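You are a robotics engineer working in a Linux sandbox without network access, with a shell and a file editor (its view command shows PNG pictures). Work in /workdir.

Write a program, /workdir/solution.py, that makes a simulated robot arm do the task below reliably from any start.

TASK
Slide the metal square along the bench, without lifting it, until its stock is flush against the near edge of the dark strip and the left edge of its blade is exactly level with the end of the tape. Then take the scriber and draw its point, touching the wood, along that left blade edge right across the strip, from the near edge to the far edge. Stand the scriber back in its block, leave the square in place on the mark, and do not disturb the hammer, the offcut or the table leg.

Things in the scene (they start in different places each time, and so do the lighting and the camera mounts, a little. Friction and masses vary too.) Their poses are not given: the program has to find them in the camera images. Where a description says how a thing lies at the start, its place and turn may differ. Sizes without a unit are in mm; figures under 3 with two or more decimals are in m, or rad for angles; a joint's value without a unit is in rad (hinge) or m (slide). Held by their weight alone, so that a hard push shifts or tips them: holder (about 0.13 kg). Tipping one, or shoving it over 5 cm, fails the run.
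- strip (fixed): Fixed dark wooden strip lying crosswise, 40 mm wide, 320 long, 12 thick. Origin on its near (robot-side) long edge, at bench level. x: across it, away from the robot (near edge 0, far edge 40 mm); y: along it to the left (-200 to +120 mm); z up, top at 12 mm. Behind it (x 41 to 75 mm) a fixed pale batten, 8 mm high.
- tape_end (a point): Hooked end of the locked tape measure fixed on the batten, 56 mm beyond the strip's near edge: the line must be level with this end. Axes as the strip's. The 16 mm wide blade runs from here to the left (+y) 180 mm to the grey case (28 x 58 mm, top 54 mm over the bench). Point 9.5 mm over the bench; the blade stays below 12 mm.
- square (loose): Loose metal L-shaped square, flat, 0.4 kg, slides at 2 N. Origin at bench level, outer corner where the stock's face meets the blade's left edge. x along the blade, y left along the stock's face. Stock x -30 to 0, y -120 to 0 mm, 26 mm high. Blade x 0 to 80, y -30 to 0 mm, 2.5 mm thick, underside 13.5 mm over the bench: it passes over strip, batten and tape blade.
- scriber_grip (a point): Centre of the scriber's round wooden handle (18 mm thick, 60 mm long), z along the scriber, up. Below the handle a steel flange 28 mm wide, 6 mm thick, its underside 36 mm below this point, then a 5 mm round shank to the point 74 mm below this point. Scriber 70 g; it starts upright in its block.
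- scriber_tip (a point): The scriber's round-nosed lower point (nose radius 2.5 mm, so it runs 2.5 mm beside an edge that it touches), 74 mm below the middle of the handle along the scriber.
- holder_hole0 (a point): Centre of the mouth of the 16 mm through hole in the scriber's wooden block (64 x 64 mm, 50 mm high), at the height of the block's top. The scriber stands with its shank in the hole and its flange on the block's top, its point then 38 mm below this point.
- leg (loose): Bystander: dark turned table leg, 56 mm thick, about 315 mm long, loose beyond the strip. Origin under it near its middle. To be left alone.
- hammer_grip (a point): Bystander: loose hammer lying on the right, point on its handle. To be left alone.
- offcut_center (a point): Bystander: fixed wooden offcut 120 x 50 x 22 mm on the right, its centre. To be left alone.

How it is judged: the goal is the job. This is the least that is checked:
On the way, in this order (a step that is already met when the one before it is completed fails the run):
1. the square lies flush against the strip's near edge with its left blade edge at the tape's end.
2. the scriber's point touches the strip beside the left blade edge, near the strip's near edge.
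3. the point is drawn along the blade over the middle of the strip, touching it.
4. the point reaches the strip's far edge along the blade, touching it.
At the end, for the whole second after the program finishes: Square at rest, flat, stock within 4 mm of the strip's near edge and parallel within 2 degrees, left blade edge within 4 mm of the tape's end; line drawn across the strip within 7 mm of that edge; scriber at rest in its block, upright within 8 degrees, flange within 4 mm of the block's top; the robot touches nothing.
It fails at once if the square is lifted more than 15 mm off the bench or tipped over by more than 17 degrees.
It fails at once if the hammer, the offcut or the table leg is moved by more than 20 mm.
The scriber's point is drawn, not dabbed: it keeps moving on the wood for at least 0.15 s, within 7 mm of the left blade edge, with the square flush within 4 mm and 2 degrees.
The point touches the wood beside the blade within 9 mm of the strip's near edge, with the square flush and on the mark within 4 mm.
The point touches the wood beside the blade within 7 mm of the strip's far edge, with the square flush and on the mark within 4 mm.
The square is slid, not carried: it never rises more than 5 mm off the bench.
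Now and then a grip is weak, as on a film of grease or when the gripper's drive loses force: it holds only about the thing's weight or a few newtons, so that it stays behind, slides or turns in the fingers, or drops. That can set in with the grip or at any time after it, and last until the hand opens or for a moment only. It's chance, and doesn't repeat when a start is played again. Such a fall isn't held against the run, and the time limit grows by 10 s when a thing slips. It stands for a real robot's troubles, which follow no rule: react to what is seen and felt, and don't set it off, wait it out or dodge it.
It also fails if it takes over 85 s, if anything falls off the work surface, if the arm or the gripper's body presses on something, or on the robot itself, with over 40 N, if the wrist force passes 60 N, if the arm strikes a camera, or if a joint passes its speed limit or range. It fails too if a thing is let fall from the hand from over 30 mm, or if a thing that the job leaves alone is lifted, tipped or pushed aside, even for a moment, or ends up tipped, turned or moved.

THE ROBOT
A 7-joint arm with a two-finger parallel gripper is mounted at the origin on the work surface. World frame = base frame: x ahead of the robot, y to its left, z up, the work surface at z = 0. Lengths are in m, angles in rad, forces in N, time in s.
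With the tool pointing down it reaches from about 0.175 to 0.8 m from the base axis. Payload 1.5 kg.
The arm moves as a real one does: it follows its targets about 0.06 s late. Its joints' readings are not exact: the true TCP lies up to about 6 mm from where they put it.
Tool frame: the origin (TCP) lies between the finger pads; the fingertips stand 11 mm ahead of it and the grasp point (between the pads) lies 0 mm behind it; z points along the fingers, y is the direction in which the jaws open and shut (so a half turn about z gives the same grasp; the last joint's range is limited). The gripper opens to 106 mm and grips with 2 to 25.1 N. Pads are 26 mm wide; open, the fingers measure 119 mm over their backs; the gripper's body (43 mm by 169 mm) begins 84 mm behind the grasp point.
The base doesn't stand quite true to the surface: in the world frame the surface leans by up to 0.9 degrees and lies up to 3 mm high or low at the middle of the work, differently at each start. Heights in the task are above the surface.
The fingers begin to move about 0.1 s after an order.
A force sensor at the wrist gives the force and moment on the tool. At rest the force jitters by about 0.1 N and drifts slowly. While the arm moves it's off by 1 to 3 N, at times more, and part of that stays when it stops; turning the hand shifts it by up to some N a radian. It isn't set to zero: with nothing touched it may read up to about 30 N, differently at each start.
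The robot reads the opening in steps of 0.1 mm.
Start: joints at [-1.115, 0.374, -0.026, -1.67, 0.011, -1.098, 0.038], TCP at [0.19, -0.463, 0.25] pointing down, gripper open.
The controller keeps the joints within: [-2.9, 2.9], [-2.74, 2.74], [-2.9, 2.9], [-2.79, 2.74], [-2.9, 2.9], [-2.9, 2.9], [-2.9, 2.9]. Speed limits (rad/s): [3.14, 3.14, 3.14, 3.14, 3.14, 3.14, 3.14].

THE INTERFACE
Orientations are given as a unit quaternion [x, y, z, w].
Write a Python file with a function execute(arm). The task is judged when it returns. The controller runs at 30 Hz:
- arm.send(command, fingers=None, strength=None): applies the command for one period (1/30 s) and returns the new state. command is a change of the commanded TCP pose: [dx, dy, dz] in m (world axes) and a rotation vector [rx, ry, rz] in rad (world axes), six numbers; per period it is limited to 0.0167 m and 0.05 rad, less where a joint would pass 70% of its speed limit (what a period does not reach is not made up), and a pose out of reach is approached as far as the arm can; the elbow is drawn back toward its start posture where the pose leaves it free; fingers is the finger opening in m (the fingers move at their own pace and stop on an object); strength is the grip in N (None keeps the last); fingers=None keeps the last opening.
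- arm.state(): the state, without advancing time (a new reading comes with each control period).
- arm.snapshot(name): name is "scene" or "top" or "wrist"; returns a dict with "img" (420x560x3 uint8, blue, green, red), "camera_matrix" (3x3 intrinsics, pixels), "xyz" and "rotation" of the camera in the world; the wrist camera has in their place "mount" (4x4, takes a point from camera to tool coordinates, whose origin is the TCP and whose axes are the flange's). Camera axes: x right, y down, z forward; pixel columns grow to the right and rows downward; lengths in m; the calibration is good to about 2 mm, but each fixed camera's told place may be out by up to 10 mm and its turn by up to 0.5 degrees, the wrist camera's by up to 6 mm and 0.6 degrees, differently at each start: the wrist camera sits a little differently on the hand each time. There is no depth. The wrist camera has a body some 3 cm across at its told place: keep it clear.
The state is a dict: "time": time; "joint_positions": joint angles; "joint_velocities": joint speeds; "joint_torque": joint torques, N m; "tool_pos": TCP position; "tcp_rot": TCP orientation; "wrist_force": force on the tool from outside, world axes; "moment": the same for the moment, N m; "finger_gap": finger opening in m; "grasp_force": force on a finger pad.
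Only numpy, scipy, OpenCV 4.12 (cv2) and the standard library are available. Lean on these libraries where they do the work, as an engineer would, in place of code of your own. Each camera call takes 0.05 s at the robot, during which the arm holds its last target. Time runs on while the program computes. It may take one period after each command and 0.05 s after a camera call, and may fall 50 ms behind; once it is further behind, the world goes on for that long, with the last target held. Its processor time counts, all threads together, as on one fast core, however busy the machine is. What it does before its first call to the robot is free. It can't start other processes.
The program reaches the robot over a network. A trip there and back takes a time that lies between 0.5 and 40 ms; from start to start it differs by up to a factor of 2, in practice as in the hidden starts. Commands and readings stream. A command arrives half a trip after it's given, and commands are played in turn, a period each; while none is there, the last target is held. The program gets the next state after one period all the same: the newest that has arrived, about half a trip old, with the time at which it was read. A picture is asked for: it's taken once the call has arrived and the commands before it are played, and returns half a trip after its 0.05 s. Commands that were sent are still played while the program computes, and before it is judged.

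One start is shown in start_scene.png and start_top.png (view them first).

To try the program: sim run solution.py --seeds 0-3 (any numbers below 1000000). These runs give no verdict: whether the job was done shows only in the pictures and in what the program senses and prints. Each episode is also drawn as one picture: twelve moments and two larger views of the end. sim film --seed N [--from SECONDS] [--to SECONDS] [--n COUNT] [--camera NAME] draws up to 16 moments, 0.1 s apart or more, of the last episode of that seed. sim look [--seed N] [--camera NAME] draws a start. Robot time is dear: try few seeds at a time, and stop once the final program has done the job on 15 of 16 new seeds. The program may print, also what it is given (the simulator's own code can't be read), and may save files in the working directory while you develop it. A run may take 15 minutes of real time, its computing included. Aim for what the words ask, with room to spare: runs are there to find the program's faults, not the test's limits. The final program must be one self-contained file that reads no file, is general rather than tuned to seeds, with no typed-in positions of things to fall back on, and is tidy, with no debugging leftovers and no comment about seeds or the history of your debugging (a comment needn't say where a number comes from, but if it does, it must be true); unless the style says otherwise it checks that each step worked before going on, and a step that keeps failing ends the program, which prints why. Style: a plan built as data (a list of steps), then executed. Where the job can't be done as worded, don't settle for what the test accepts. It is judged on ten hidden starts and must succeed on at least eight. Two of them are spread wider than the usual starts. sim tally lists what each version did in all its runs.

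View /workdir/start_scene.png

View /workdir/start_top.png

```bash
cd /workdir; ls -la; sim --help; sim run --help; sim look --help; sim film --help; nproc; python3 -V
```

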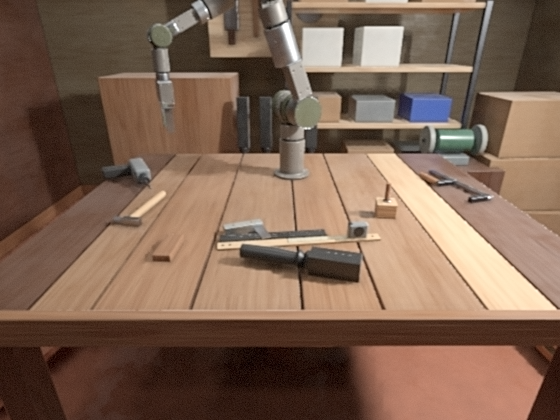

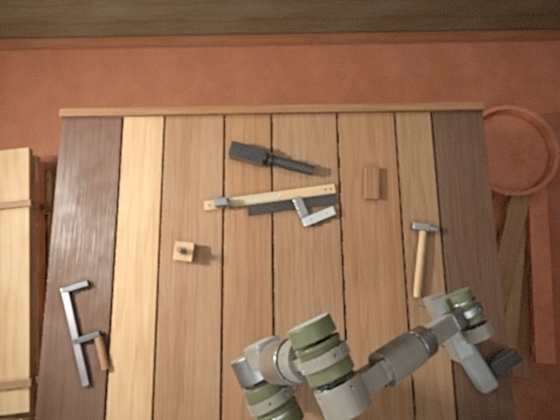

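```text
total 648
drwxr-xr-x  3 agent agent   4096 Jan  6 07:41 .
drwxr-xr-x 23 root  root    4096 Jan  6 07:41 ..
drwxr-xr-x  2 agent agent   4096 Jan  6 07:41 pics
-rw-r--r--  1 agent agent 333649 Jan  1  1970 start_scene.png
-rw-r--r--  1 agent agent 314404 Jan  1  1970 start_top.png
usage: sim [-h] {run,look,film,tally} ...

positional arguments:
  {run,look,film,tally}

options:
  -h, --help            show this help message and exit
usage: sim run [-h] [--seeds SEEDS] [--film] program

positional arguments:
  program

options:
  -h, --help     show this help message and exit
  --seeds SEEDS
  --film
usage: sim look [-h] [--seed SEED] [--camera CAMERA]

options:
  -h, --help       show this help message and exit
  --seed SEED
  --camera CAMERA
usage: sim film [-h] [--seed SEED] [--from START] [--to STOP] [--n N]
                [--camera CAMERA]

options:
  -h, --help       show this help message and exit
  --seed SEED
  --from START
  --to STOP
  --n N
  --camera CAMERA
4
Python 3.13.15
```

```bash
cd /workdir; ls pics; for s in 0 1 2 3; do sim look --seed $s --camera top; done; sim look --seed 0 --camera wrist; sim look --seed 0; ls pics; python3 -c "
import cv2
a=cv2.imread('start_top.png');b=cv2.imread('start_scene.png')
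print(a.shape)
cv2.imwrite('/tmp/z.png',cv2.vconcat([cv2.resize(a[130:280,150:400],None,fx=4,fy=4,interpolation=cv2.INTER_CUBIC),cv2.resize(b[170:290,170:420],None,fx=4,fy=4,interpolation=cv2.INTER_CUBIC)]))"
```

View /tmp/z.png

```text
picture: /workdir/pics/look_1.png
picture: /workdir/pics/look_2.png
picture: /workdir/pics/look_3.png
picture: /workdir/pics/look_4.png
picture: /workdir/pics/look_5.png
picture: /workdir/pics/look_6.png
look_1.png
look_2.png
look_3.png
look_4.png
look_5.png
look_6.png
(420, 560, 3)
```

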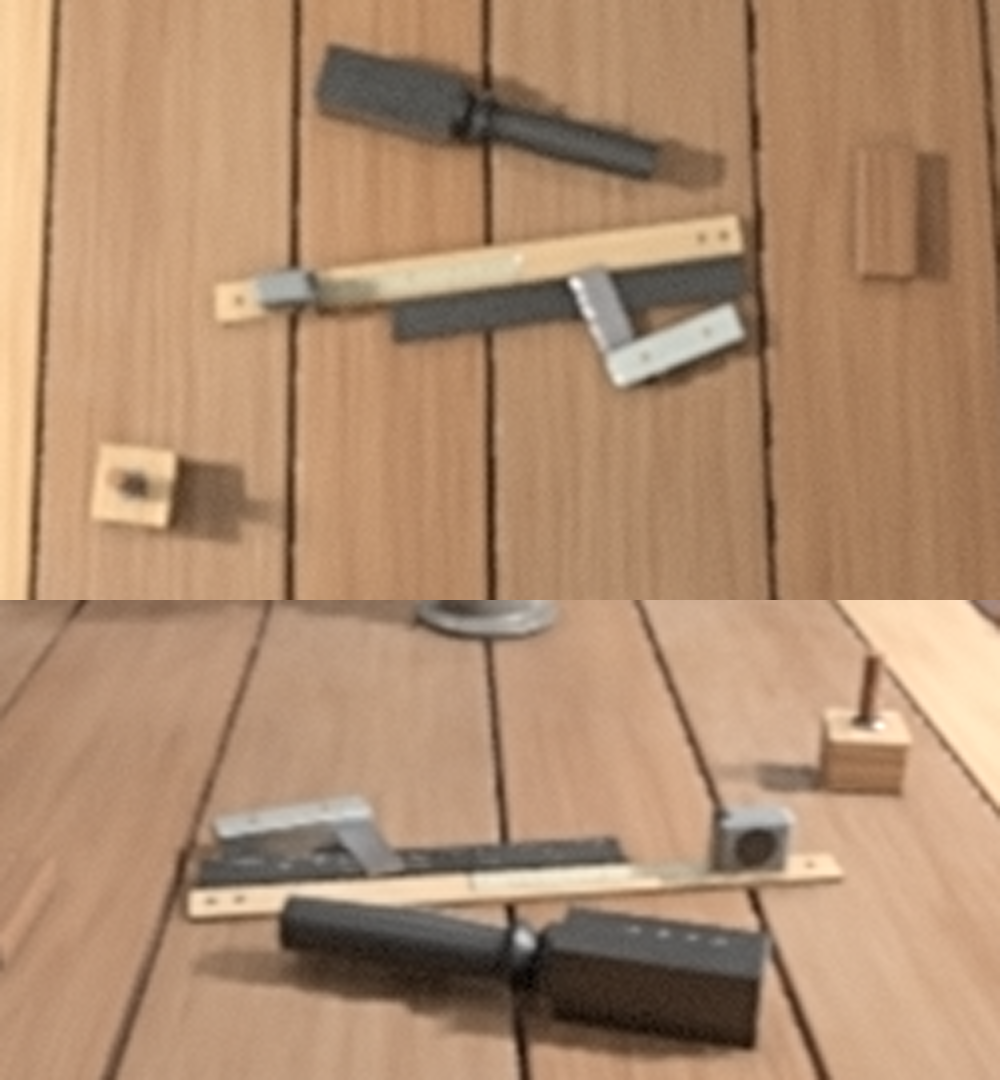

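```bash
cd /workdir; for s in 4 5 6 7 8 9 10 11; do sim look --seed $s --camera top; done; python3 -c "
import cv2
im=[cv2.imread(f'pics/look_{i}.png') for i in [1,2,3,4,7,8,9,10,11,12,13,14]]
print([i.shape for i in im])
cv2.imwrite('/tmp/z.png',cv2.vconcat([cv2.hconcat(im[i:i+3]) for i in range(0,12,3)]))"
```

View /tmp/z.png

View /workdir/pics/look_5.png

```text
picture: /workdir/pics/look_7.png
picture: /workdir/pics/look_8.png
picture: /workdir/pics/look_9.png
picture: /workdir/pics/look_10.png
picture: /workdir/pics/look_11.png
picture: /workdir/pics/look_12.png
picture: /workdir/pics/look_13.png
picture: /workdir/pics/look_14.png
[(420, 560, 3), (420, 560, 3), (420, 560, 3), (420, 560, 3), (420, 560, 3), (420, 560, 3), (420, 560, 3), (420, 560, 3), (420, 560, 3), (420, 560, 3), (420, 560, 3), (420, 560, 3)]
```

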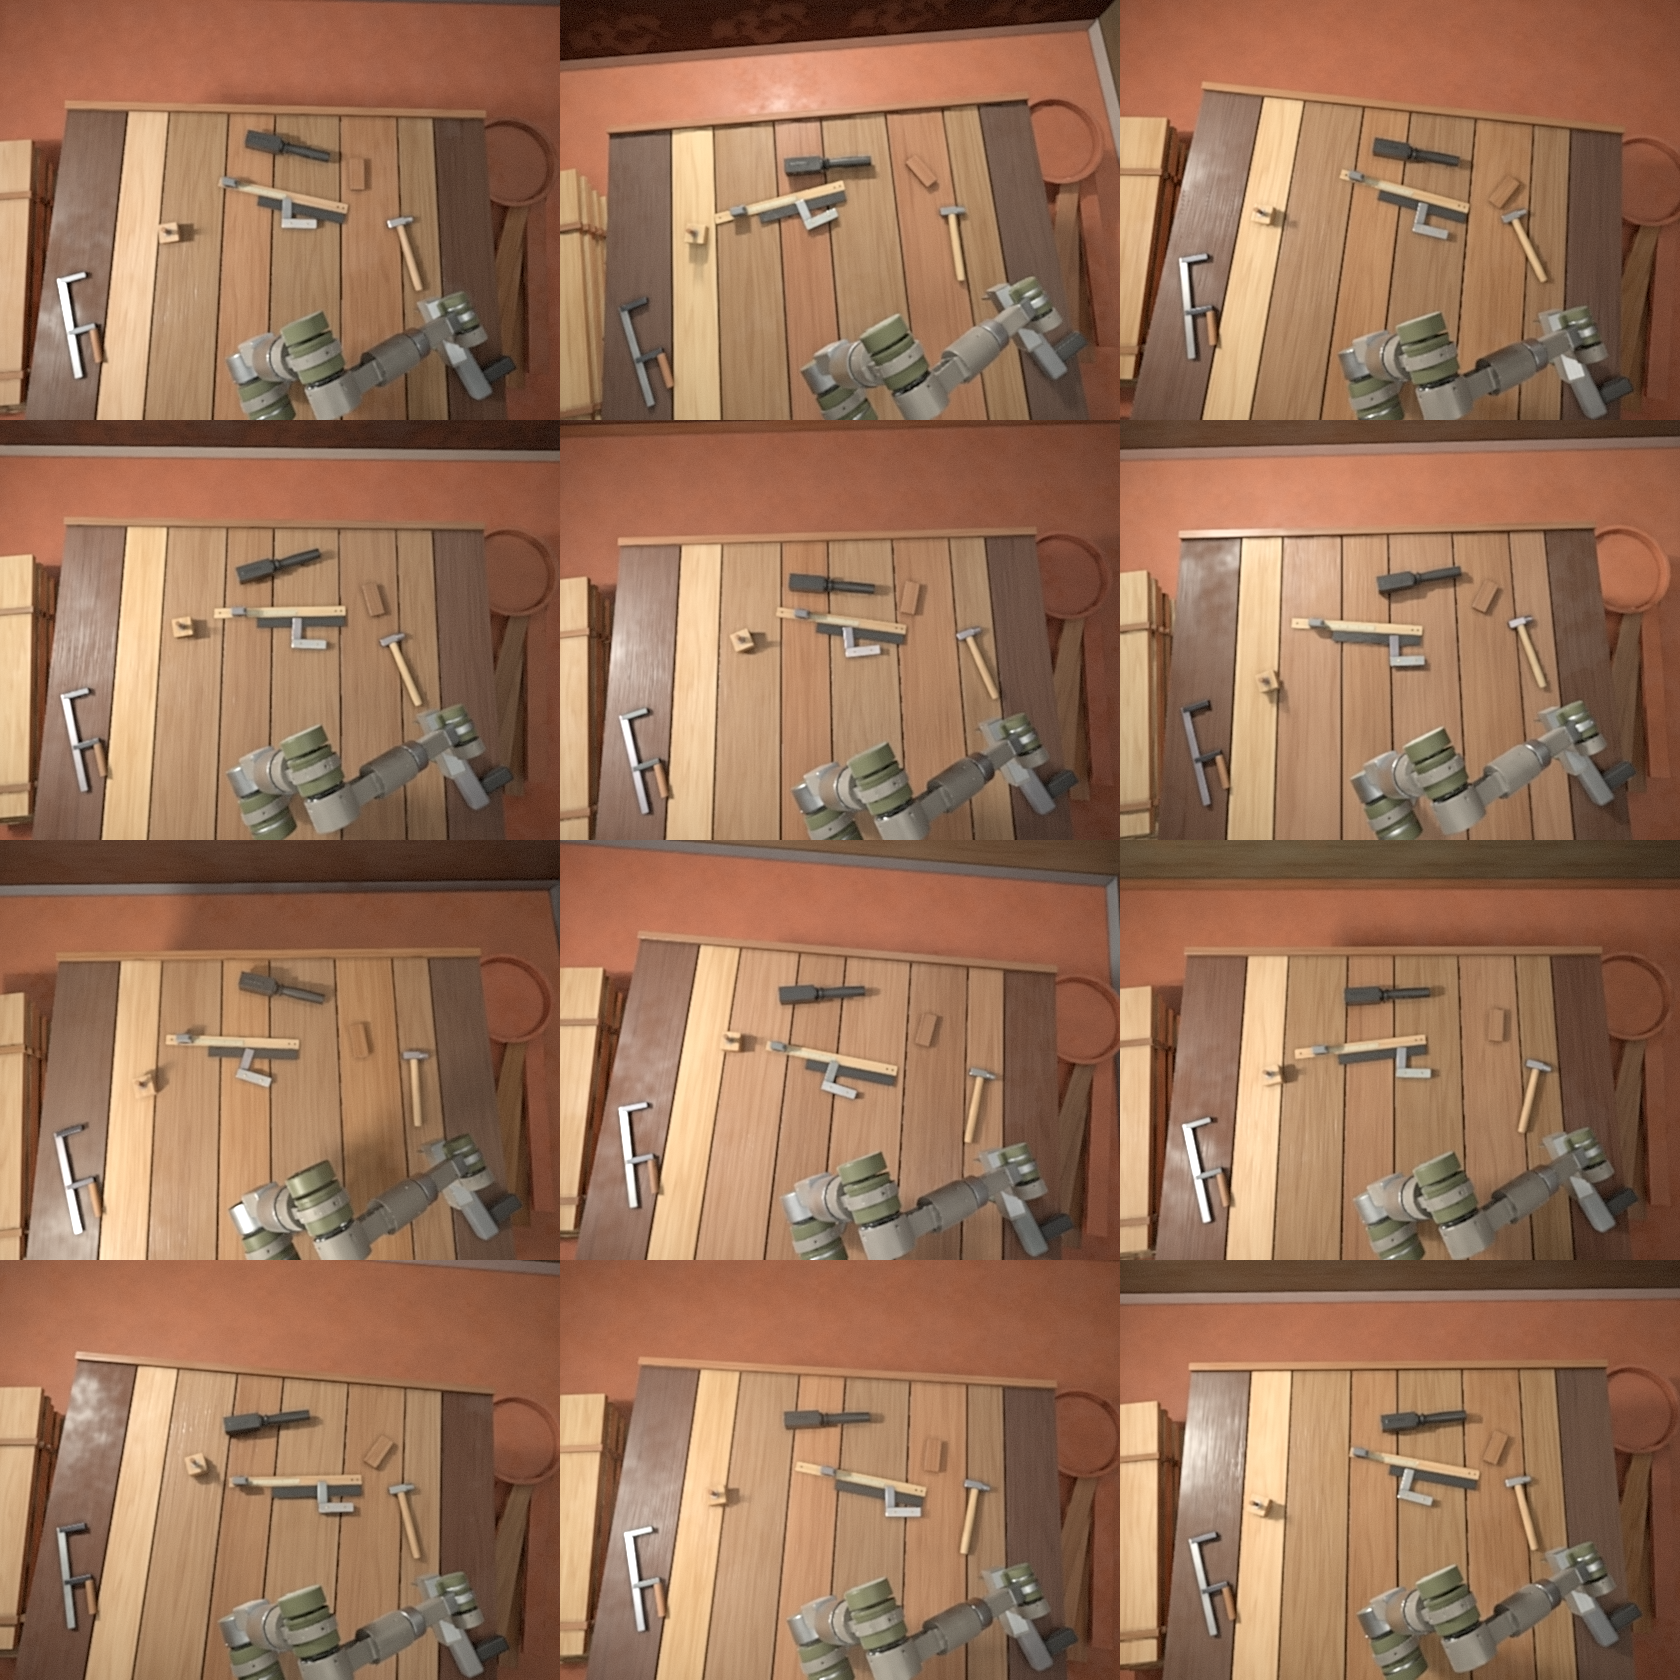

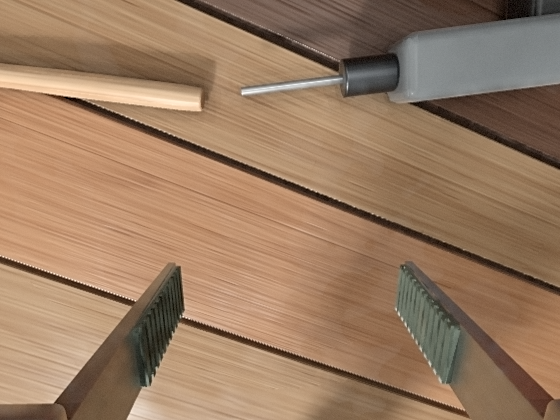

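```bash
cd /workdir; mkdir -p dev; cat > dev/ex1.py <<'E'
import numpy as np, cv2, pickle, time
from scipy.spatial.transform import Rotation as R
np.set_printoptions(precision=4,suppress=True)
def execute(arm):
    s=arm.state(); print(s)
    out={}
    for n in ('top','scene','wrist'):
        out[n]=arm.snapshot(n); print(n,{k:v for k,v in out[n].items() if k!='img'})
    print(R.from_quat(s['tcp_rot']).as_matrix())
    P=np.array(s['tool_pos']);Q=R.from_quat(s['tcp_rot'])
    log=[]
    def go(p,q,T):
        nonlocal P,Q
        p0,q0=P.copy(),Q; rv=(q*q0.inv()).as_rotvec(); n=int(T*30)
        for i in range(1,n+16):
            u=min(i/n,1);u=u*u*(3-2*u)
            pp=p0+(np.array(p)-p0)*u; qq=R.from_rotvec(rv*u)*q0
            st=arm.send(np.r_[pp-P,(qq*Q.inv()).as_rotvec()]);P,Q=pp,qq
            log.append((st,P.copy(),Q.as_quat()))
        print(st['time'],st['tool_pos'],P,(R.from_quat(st['tcp_rot'])*Q.inv()).as_rotvec(),st['joint_positions'],st['wrist_force'])
        return st
    M=out['wrist']['mount']; sg=np.sign(M[0,3])
    def down(y): return R.from_euler('z',y)*R.from_matrix([[1,0,0],[0,-1,0],[0,0,-1]])
    y0=np.arctan2(*Q.as_matrix()[[1,0],0]); print('yaw0',y0)
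    y1=0 if abs(y0)<np.pi/2 else np.pi
    for i,(p,y,T) in enumerate([([.45,0,.2],y1,2.5),([.45,0,.12],y1,1),([.5,0,.08],y1,1),([.38,.28,.18],y1,2)]):
        st=go(p,down(y),T); out['w%d'%i]=(arm.snapshot('wrist'),st)
    out['log']=log
    pickle.dump(out,open('/workdir/dev/ex1.pkl','wb'))
E
sim run dev/ex1.py --seeds 0
```

```text
seed 0: ran (10.29 s)
  peaks (forces smoothed over 0.04 s; joint_speed as a share of its limit): {'wrist_N': 0.54, 'joint_speed': 0.19}
  printed:
    {'time': 0.0, 'joint_positions': array([-1.1146,  0.3738, -0.0252, -1.6769,  0.0127, -1.0987,  0.0378]), 'joint_velocities': array([-0.0041, -0.0008, -0.0033, -0.    , -0.0005,  0.0024,  0.0007]), 'joint_torque': array([ -0.2221, -25.6417,  -1.6744,   9.336 ,  -0.657 ,   0.0689,
             0.0058]), 'tool_pos': array([ 0.1891, -0.4591,  0.247 ]), 'tcp_rot': array([ 0.8305, -0.5571, -0.0027, -0.0029]), 'wrist_force': array([ 2.7068,  5.2129, -8.7323]), 'moment': array([ 0.166 , -0.0104,  0.0424]), 'grasp_force': 0.0, 'finger_gap': 0.10597599999999999}
    top {'camera_matrix': array([[434.0063,   0.    , 280.6665],
           [  0.    , 434.0063, 206.5563],
           [  0.    ,   0.    ,   1.    ]]), 'xyz': array([ 0.2651, -0.0458,  1.5592]), 'rotation': array([ 0.7091, -0.6976,  0.0703, -0.0752])}
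    scene {'camera_matrix': array([[366.3459,   0.    , 281.048 ],
           [  0.    , 366.3459, 213.3233],
           [  0.    ,   0.    ,   1.    ]]), 'xyz': array([ 1.5901, -0.084 ,  0.5342]), 'rotation': array([ 0.6004,  0.5849, -0.3726, -0.3982])}
    wrist {'camera_matrix': array([[339.6852,   0.    , 277.3374],
           [  0.    , 339.6852, 214.7412],
           [  0.    ,   0.    ,   1.    ]]), 'mount': array([[-0.0007, -0.9574, -0.2889,  0.0783],
           [ 1.    , -0.0004, -0.001 , -0.0038],
           [ 0.0009, -0.2889,  0.9574, -0.1408],
           [ 0.    ,  0.    ,  0.    ,  1.    ]])}
    [[ 0.3793 -0.9253 -0.0012]
     [-0.9252 -0.3793  0.0078]
     [-0.0077 -0.0018 -1.    ]]
    yaw0 -1.181695471508775
    3.2 [ 0.4504 -0.0038  0.2025] [0.45 0.   0.2 ] [-0.002  -0.0077 -0.0004] [-0.1166  0.2852  0.203  -1.941  -0.0749 -0.9147  0.1242] [-0.0257  3.9711 -8.7764]
    4.775 [ 0.4504 -0.0036  0.1225] [0.45 0.   0.12] [-0.0018 -0.0081 -0.0002] [-0.0061  0.4355  0.0685 -1.9971 -0.0482 -0.7026  0.0927] [-0.0803  4.0217 -8.7377]
    6.3417 [ 0.5006 -0.0036  0.0827] [0.5  0.   0.08] [-0.0018 -0.0084 -0.0002] [ 0.0211  0.5872  0.0289 -1.8702 -0.0291 -0.6763  0.0679] [ 0.1218  4.1816 -8.8893]
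    8.9167 [0.3805 0.2762 0.1826] [0.38 0.28 0.18] [-0.0019 -0.0079 -0.0006] [ 0.69    0.3916 -0.0092 -1.8554 -0.0037 -0.8896  0.6845] [-0.0343  4.0757 -8.776 ]
seed 0 drawn, picture: /workdir/pics/film_1_0.png
1 run
```

```bash
cd /workdir; python3 -c "
import pickle,cv2,numpy as np
np.set_printoptions(precision=4,suppress=True,linewidth=200)
o=pickle.load(open('dev/ex1.pkl','rb'))
im=[cv2.resize(o['w%d'%i][0]['img'],None,fx=1.6,fy=1.6,interpolation=cv2.INTER_CUBIC) for i in range(4)]
cv2.imwrite('/tmp/z.png',cv2.vconcat([cv2.hconcat(im[:2]),cv2.hconcat(im[2:])]))
for st,P,Q in o['log'][:12]+o['log'][12::6]: print(round(st['time'],3),st['tool_pos']-P,st['wrist_force'],st['moment'])
"
```

View /tmp/z.png

View /workdir/pics/film_1_0.png

```text
0.233 [-0.0001 -0.0002  0.    ] [ 2.6004  5.198  -8.7919] [ 0.1758 -0.0114  0.0446]
0.267 [-0.0005 -0.0009  0.0001] [ 2.7188  5.0917 -8.7997] [ 0.1767 -0.0114  0.0521]
0.3 [-0.0011 -0.0021  0.0003] [ 2.541   5.2265 -8.8519] [ 0.1796 -0.0117  0.0425]
0.333 [-0.002  -0.0038  0.0007] [ 2.4019  5.0552 -8.8408] [0.1512 0.005  0.0456]
0.367 [-0.0028 -0.0054  0.0012] [ 2.142   4.8586 -8.5346] [0.1277 0.0275 0.0504]
0.4 [-0.0034 -0.0067  0.0016] [ 2.0465  4.8176 -8.3104] [0.1307 0.0264 0.038 ]
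0.433 [-0.0039 -0.0078  0.002 ] [ 2.2394  4.6221 -8.4244] [0.1559 0.0125 0.0434]
0.467 [-0.0042 -0.0087  0.0022] [ 2.2689  4.8274 -8.6722] [0.1499 0.0142 0.0365]
0.5 [-0.0044 -0.0096  0.0025] [ 2.3365  4.8895 -8.4823] [ 0.1473 -0.0042  0.0419]
0.533 [-0.0046 -0.0103  0.0027] [ 2.1847  5.3895 -9.5926] [ 0.1541 -0.013   0.0436]
0.567 [-0.0048 -0.0111  0.0029] [ 2.3907  5.3275 -9.6183] [0.1541 0.0067 0.0369]
0.6 [-0.0051 -0.0118  0.0031] [ 1.8395  4.7708 -8.7359] [ 0.1545 -0.0006  0.0422]
0.633 [-0.0053 -0.0125  0.0033] [ 1.9799  5.4839 -9.1523] [0.1526 0.0147 0.0385]
0.833 [-0.007  -0.0159  0.004 ] [ 1.2135  4.5354 -8.5236] [0.1437 0.0195 0.0468]
1.033 [-0.0084 -0.0184  0.0046] [ 2.1121  5.6382 -8.0327] [0.1339 0.0211 0.0355]
1.233 [-0.0094 -0.0201  0.0051] [ 1.5566  5.3693 -8.9805] [0.125  0.0332 0.0323]
1.433 [-0.0098 -0.0208  0.0054] [ 1.6094  4.2011 -9.0535] [0.1329 0.0293 0.029 ]
1.633 [-0.0098 -0.0206  0.0055] [ 1.0728  4.9271 -7.8026] [0.1073 0.0386 0.0308]
1.833 [-0.009  -0.0194  0.0061] [ 0.7658  4.9785 -8.7529] [0.1023 0.0366 0.0322]
2.033 [-0.0094 -0.0171  0.005 ] [ 1.422   5.0287 -8.5783] [0.1001 0.0446 0.0106]
2.233 [-0.0077 -0.0141  0.0045] [ 0.2069  4.9553 -8.5439] [0.0839 0.0426 0.018 ]
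2.433 [-0.0051 -0.0101  0.004 ] [ 0.4358  4.539  -9.3519] [0.0843 0.0168 0.0133]
2.633 [-0.0015 -0.0049  0.003 ] [ 0.0858  4.6078 -8.7573] [0.0814 0.0185 0.0232]
2.833 [ 0.0001 -0.004   0.0026] [ 0.0515  4.0765 -8.7647] [0.0391 0.0484 0.0282]
3.033 [ 0.0003 -0.0039  0.0026] [ 0.0785  3.9236 -8.985 ] [0.0662 0.0356 0.0037]
3.308 [ 0.0004 -0.0036  0.0028] [ 0.1379  4.0821 -8.9702] [0.0474 0.0285 0.0262]
3.508 [ 0.0022 -0.0036  0.0086] [ 0.6797  4.3209 -8.6457] [0.0691 0.0147 0.0178]
3.708 [ 0.0009 -0.0035  0.0099] [-0.0045  3.6859 -8.6793] [0.0646 0.0494 0.0247]
3.908 [ 0.0006 -0.0032  0.0095] [ 0.5275  4.3584 -9.0856] [0.0666 0.03   0.0129]
4.108 [ 0.0004 -0.0034  0.0068] [ 0.327   4.1418 -8.6561] [0.0598 0.0332 0.0009]
4.308 [ 0.0003 -0.0036  0.0023] [ 0.2176  4.1657 -9.3642] [0.0822 0.0402 0.0153]
4.508 [-0.0003 -0.0037  0.0024] [ 0.1525  4.0349 -8.9808] [0.0543 0.0273 0.0078]
4.708 [ 0.0004 -0.0036  0.0025] [ 0.0355  4.0964 -8.7285] [0.0693 0.0375 0.0165]
4.975 [-0.0015 -0.0036  0.0042] [-0.2198  3.9322 -8.7373] [0.0682 0.0519 0.014 ]
5.175 [-0.0037 -0.0036  0.0057] [-0.4065  3.3523 -8.9058] [0.0456 0.0546 0.0228]
5.375 [-0.0044 -0.0034  0.0059] [-0.109   4.4294 -8.6748] [0.0694 0.0445 0.0205]
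5.575 [-0.0036 -0.0034  0.0052] [-0.1135  4.2255 -8.6406] [0.061  0.0333 0.0187]
5.775 [-0.0013 -0.0036  0.0034] [ 0.2369  3.9346 -8.518 ] [0.0786 0.0419 0.0155]
5.975 [ 0.0004 -0.0037  0.0025] [-0.0405  4.1755 -8.5065] [0.0682 0.0465 0.0093]
6.175 [ 0.0007 -0.0036  0.0028] [ 0.0502  4.2362 -8.7094] [0.076  0.0297 0.0145]
6.45 [ 0.0006 -0.0038  0.0025] [ 0.0005  4.3151 -8.8032] [ 0.0582  0.0345 -0.0035]
6.65 [ 0.0036 -0.0091  0.0003] [ 0.7392  3.5983 -9.1552] [0.0367 0.0168 0.0055]
6.85 [ 0.0045 -0.0121 -0.0005] [ 0.9519  3.6472 -8.2228] [0.0315 0.0298 0.0236]
7.05 [ 0.0056 -0.0145 -0.0012] [ 0.2637  3.3658 -8.3457] [0.0596 0.0185 0.0123]
7.25 [ 0.0062 -0.0159 -0.0016] [-0.1687  4.2949 -9.482 ] [0.0506 0.0235 0.0211]
7.45 [ 0.0063 -0.0163 -0.0016] [-0.1368  4.9021 -8.6625] [0.0389 0.0361 0.018 ]
7.65 [ 0.0042 -0.0164 -0.0021] [-0.6502  3.7254 -9.    ] [0.0609 0.0375 0.0227]
7.85 [ 0.0036 -0.0152 -0.0014] [ 0.4529  4.3005 -8.5326] [0.0703 0.0435 0.018 ]
8.05 [ 0.0023 -0.0125 -0.0004] [-0.0868  4.7186 -9.2943] [ 0.0765  0.0361 -0.0031]
8.25 [ 0.0012 -0.0084  0.001 ] [ 0.1744  3.9159 -8.524 ] [0.0716 0.0441 0.0098]
8.45 [-0.0001 -0.0034  0.0026] [-0.2035  4.3818 -8.362 ] [0.0539 0.039  0.0132]
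8.65 [ 0.0007 -0.0041  0.003 ] [ 0.1966  3.7482 -8.972 ] [0.0428 0.0441 0.0131]
8.85 [ 0.0005 -0.0038  0.0027] [ 0.1122  4.1523 -8.9225] [0.0571 0.0391 0.0175]
```

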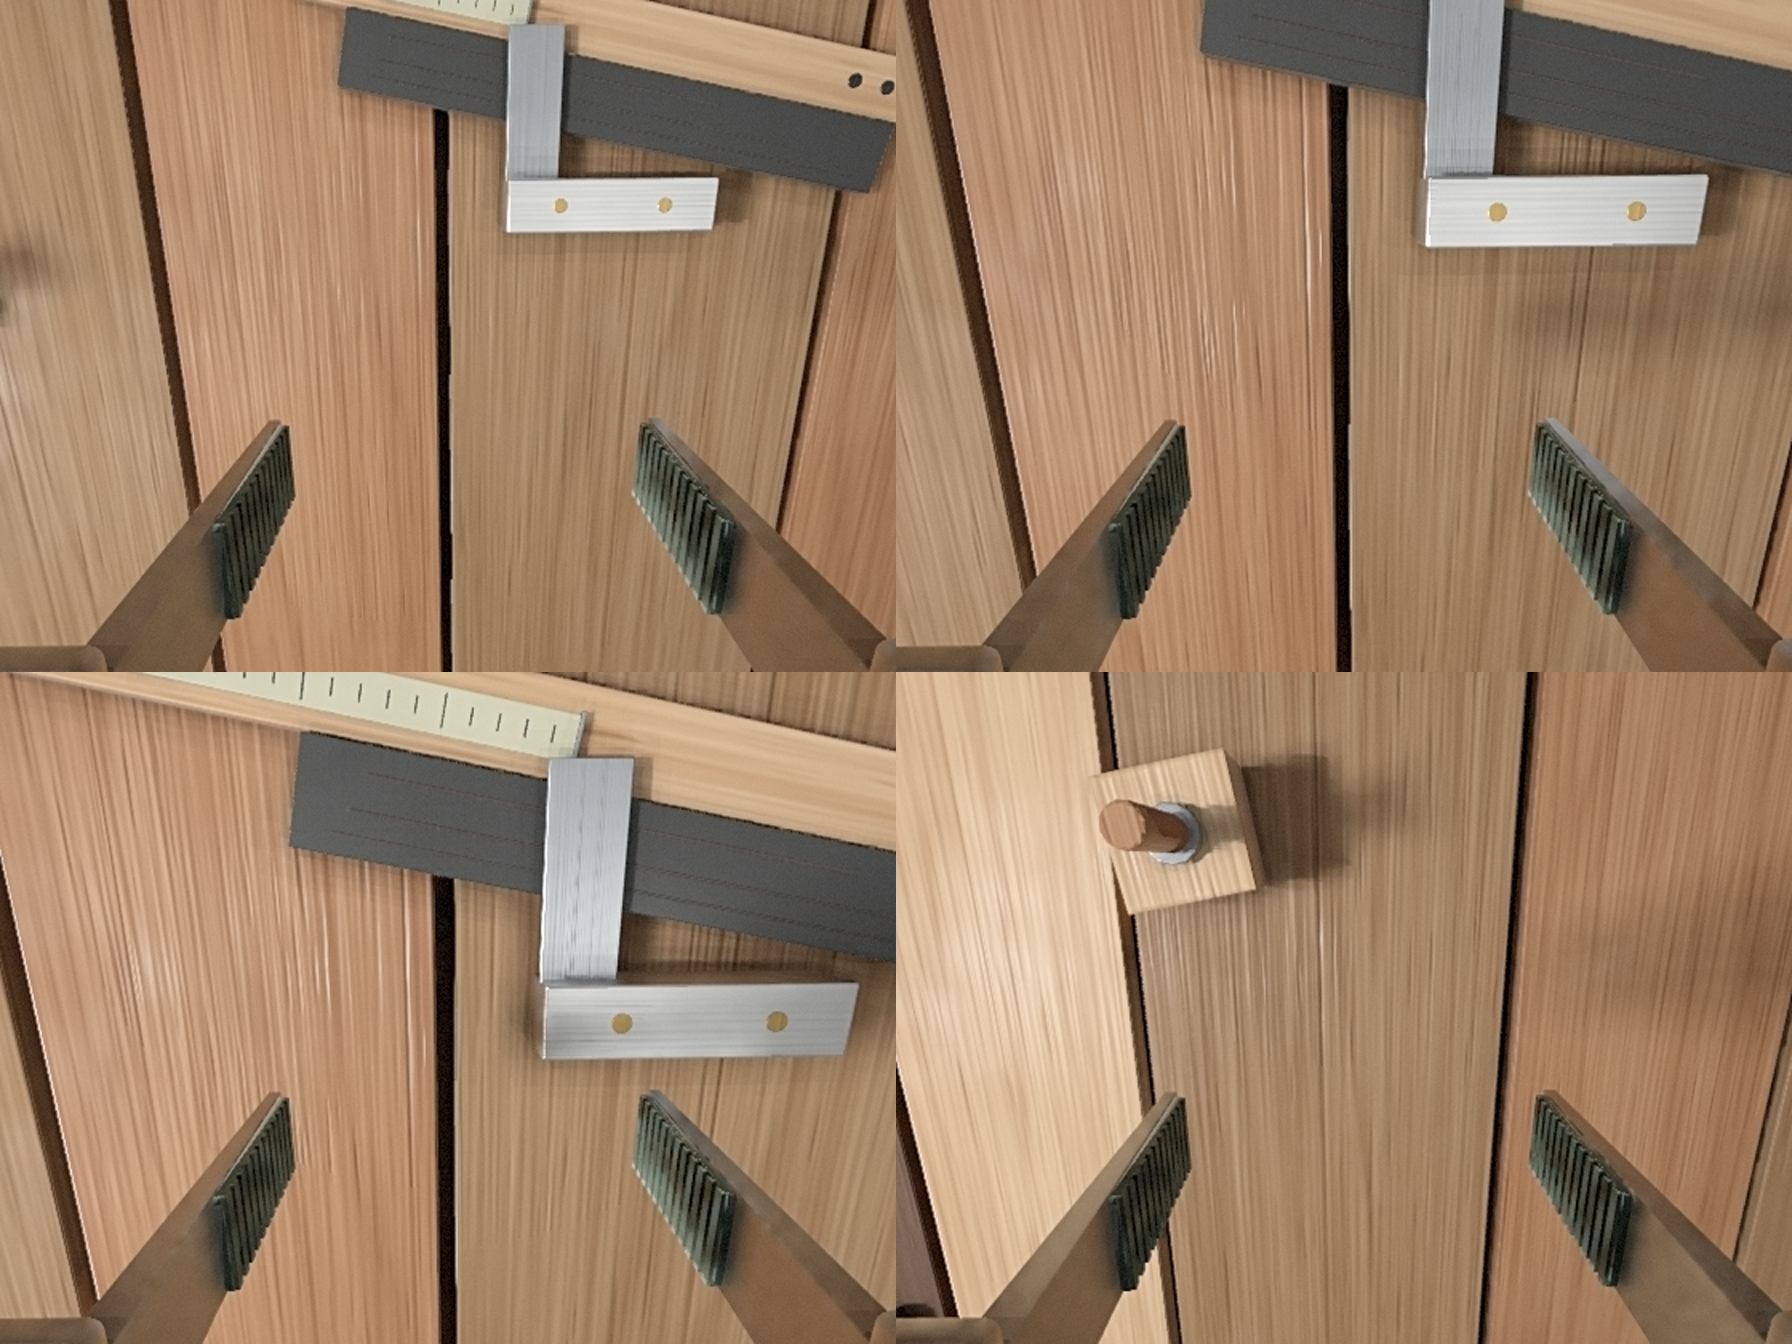

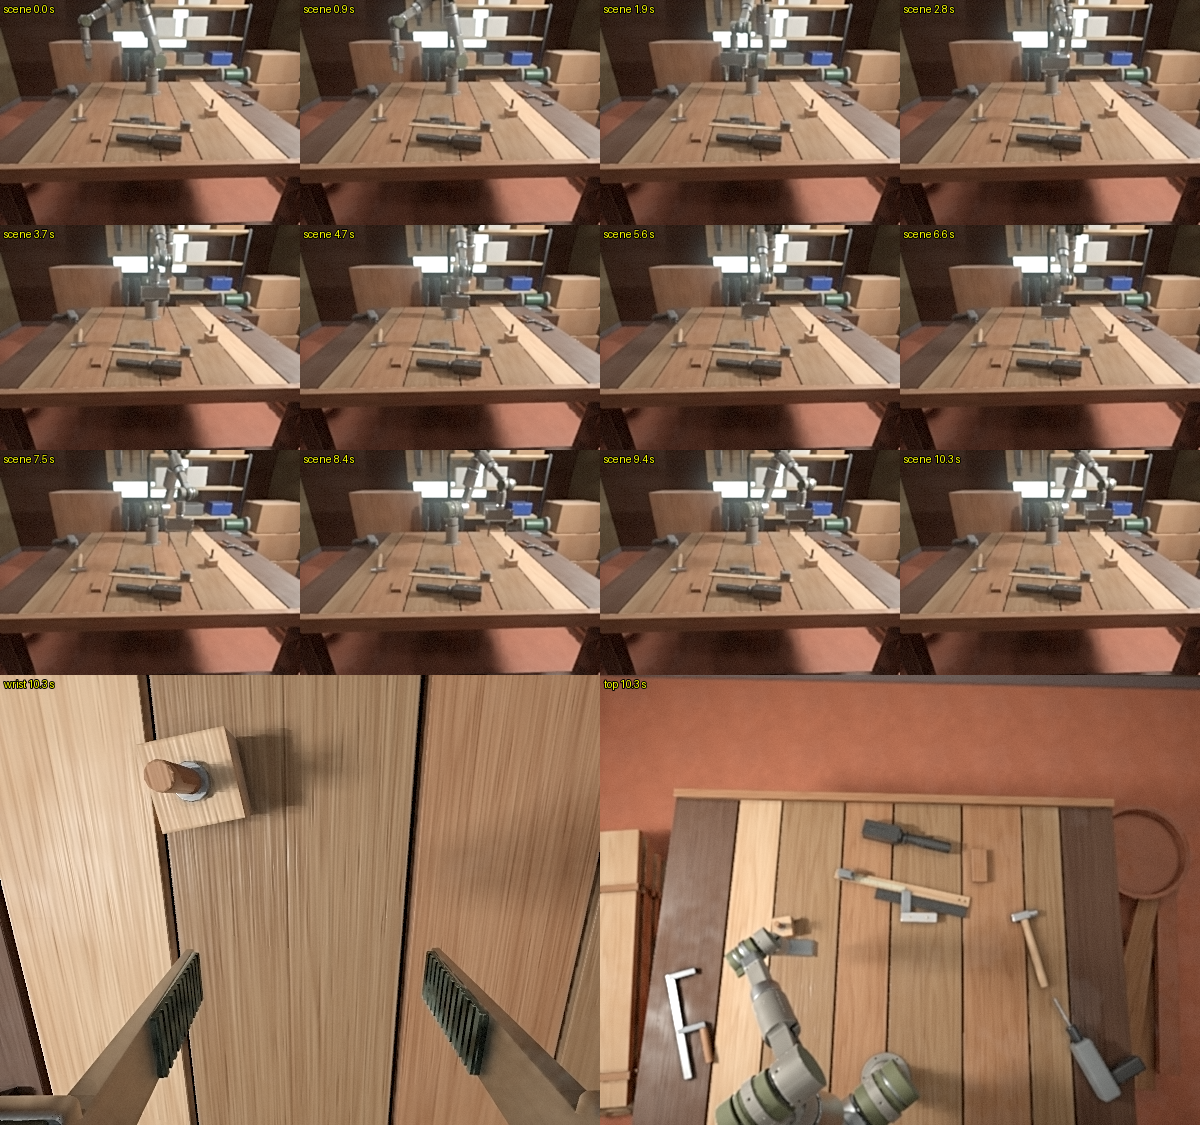

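```bash
cd /workdir; python3 -c "
import pickle,cv2,numpy as np
o=pickle.load(open('dev/ex1.pkl','rb'))
a=o['w2'][0]['img'];b=o['w3'][0]['img']
z=lambda i:cv2.resize(i,None,fx=5,fy=5,interpolation=cv2.INTER_CUBIC)
cv2.imwrite('/tmp/z.png',cv2.vconcat([cv2.hconcat([z(a[250:400,100:220]),z(a[250:400,370:490]),z(b[20:170,110:240])]),cv2.hconcat([z(a[10:160,290:410]),z(a[120:270,320:440]),z(a[120:270,430:560])])]))
for n,p in dict(strip=(100,250),blade=(120,365),stock=(220,440),tape=(30,290),batten=(50,480),wood=(300,300),pad=(300,170)).items(): print(n,a[p[0]-2:p[0]+3,p[1]-2:p[1]+3].mean((0,1)))
"
```

View /tmp/z.png

```text
strip [89.64 91.08 90.  ]
blade [199.32 197.4  193.16]
stock [176.08 177.44 176.88]
tape [189.64 213.52 215.04]
batten [146.88 181.32 213.76]
wood [101.72 134.8  167.84]
pad [46.92 58.36 57.96]
```

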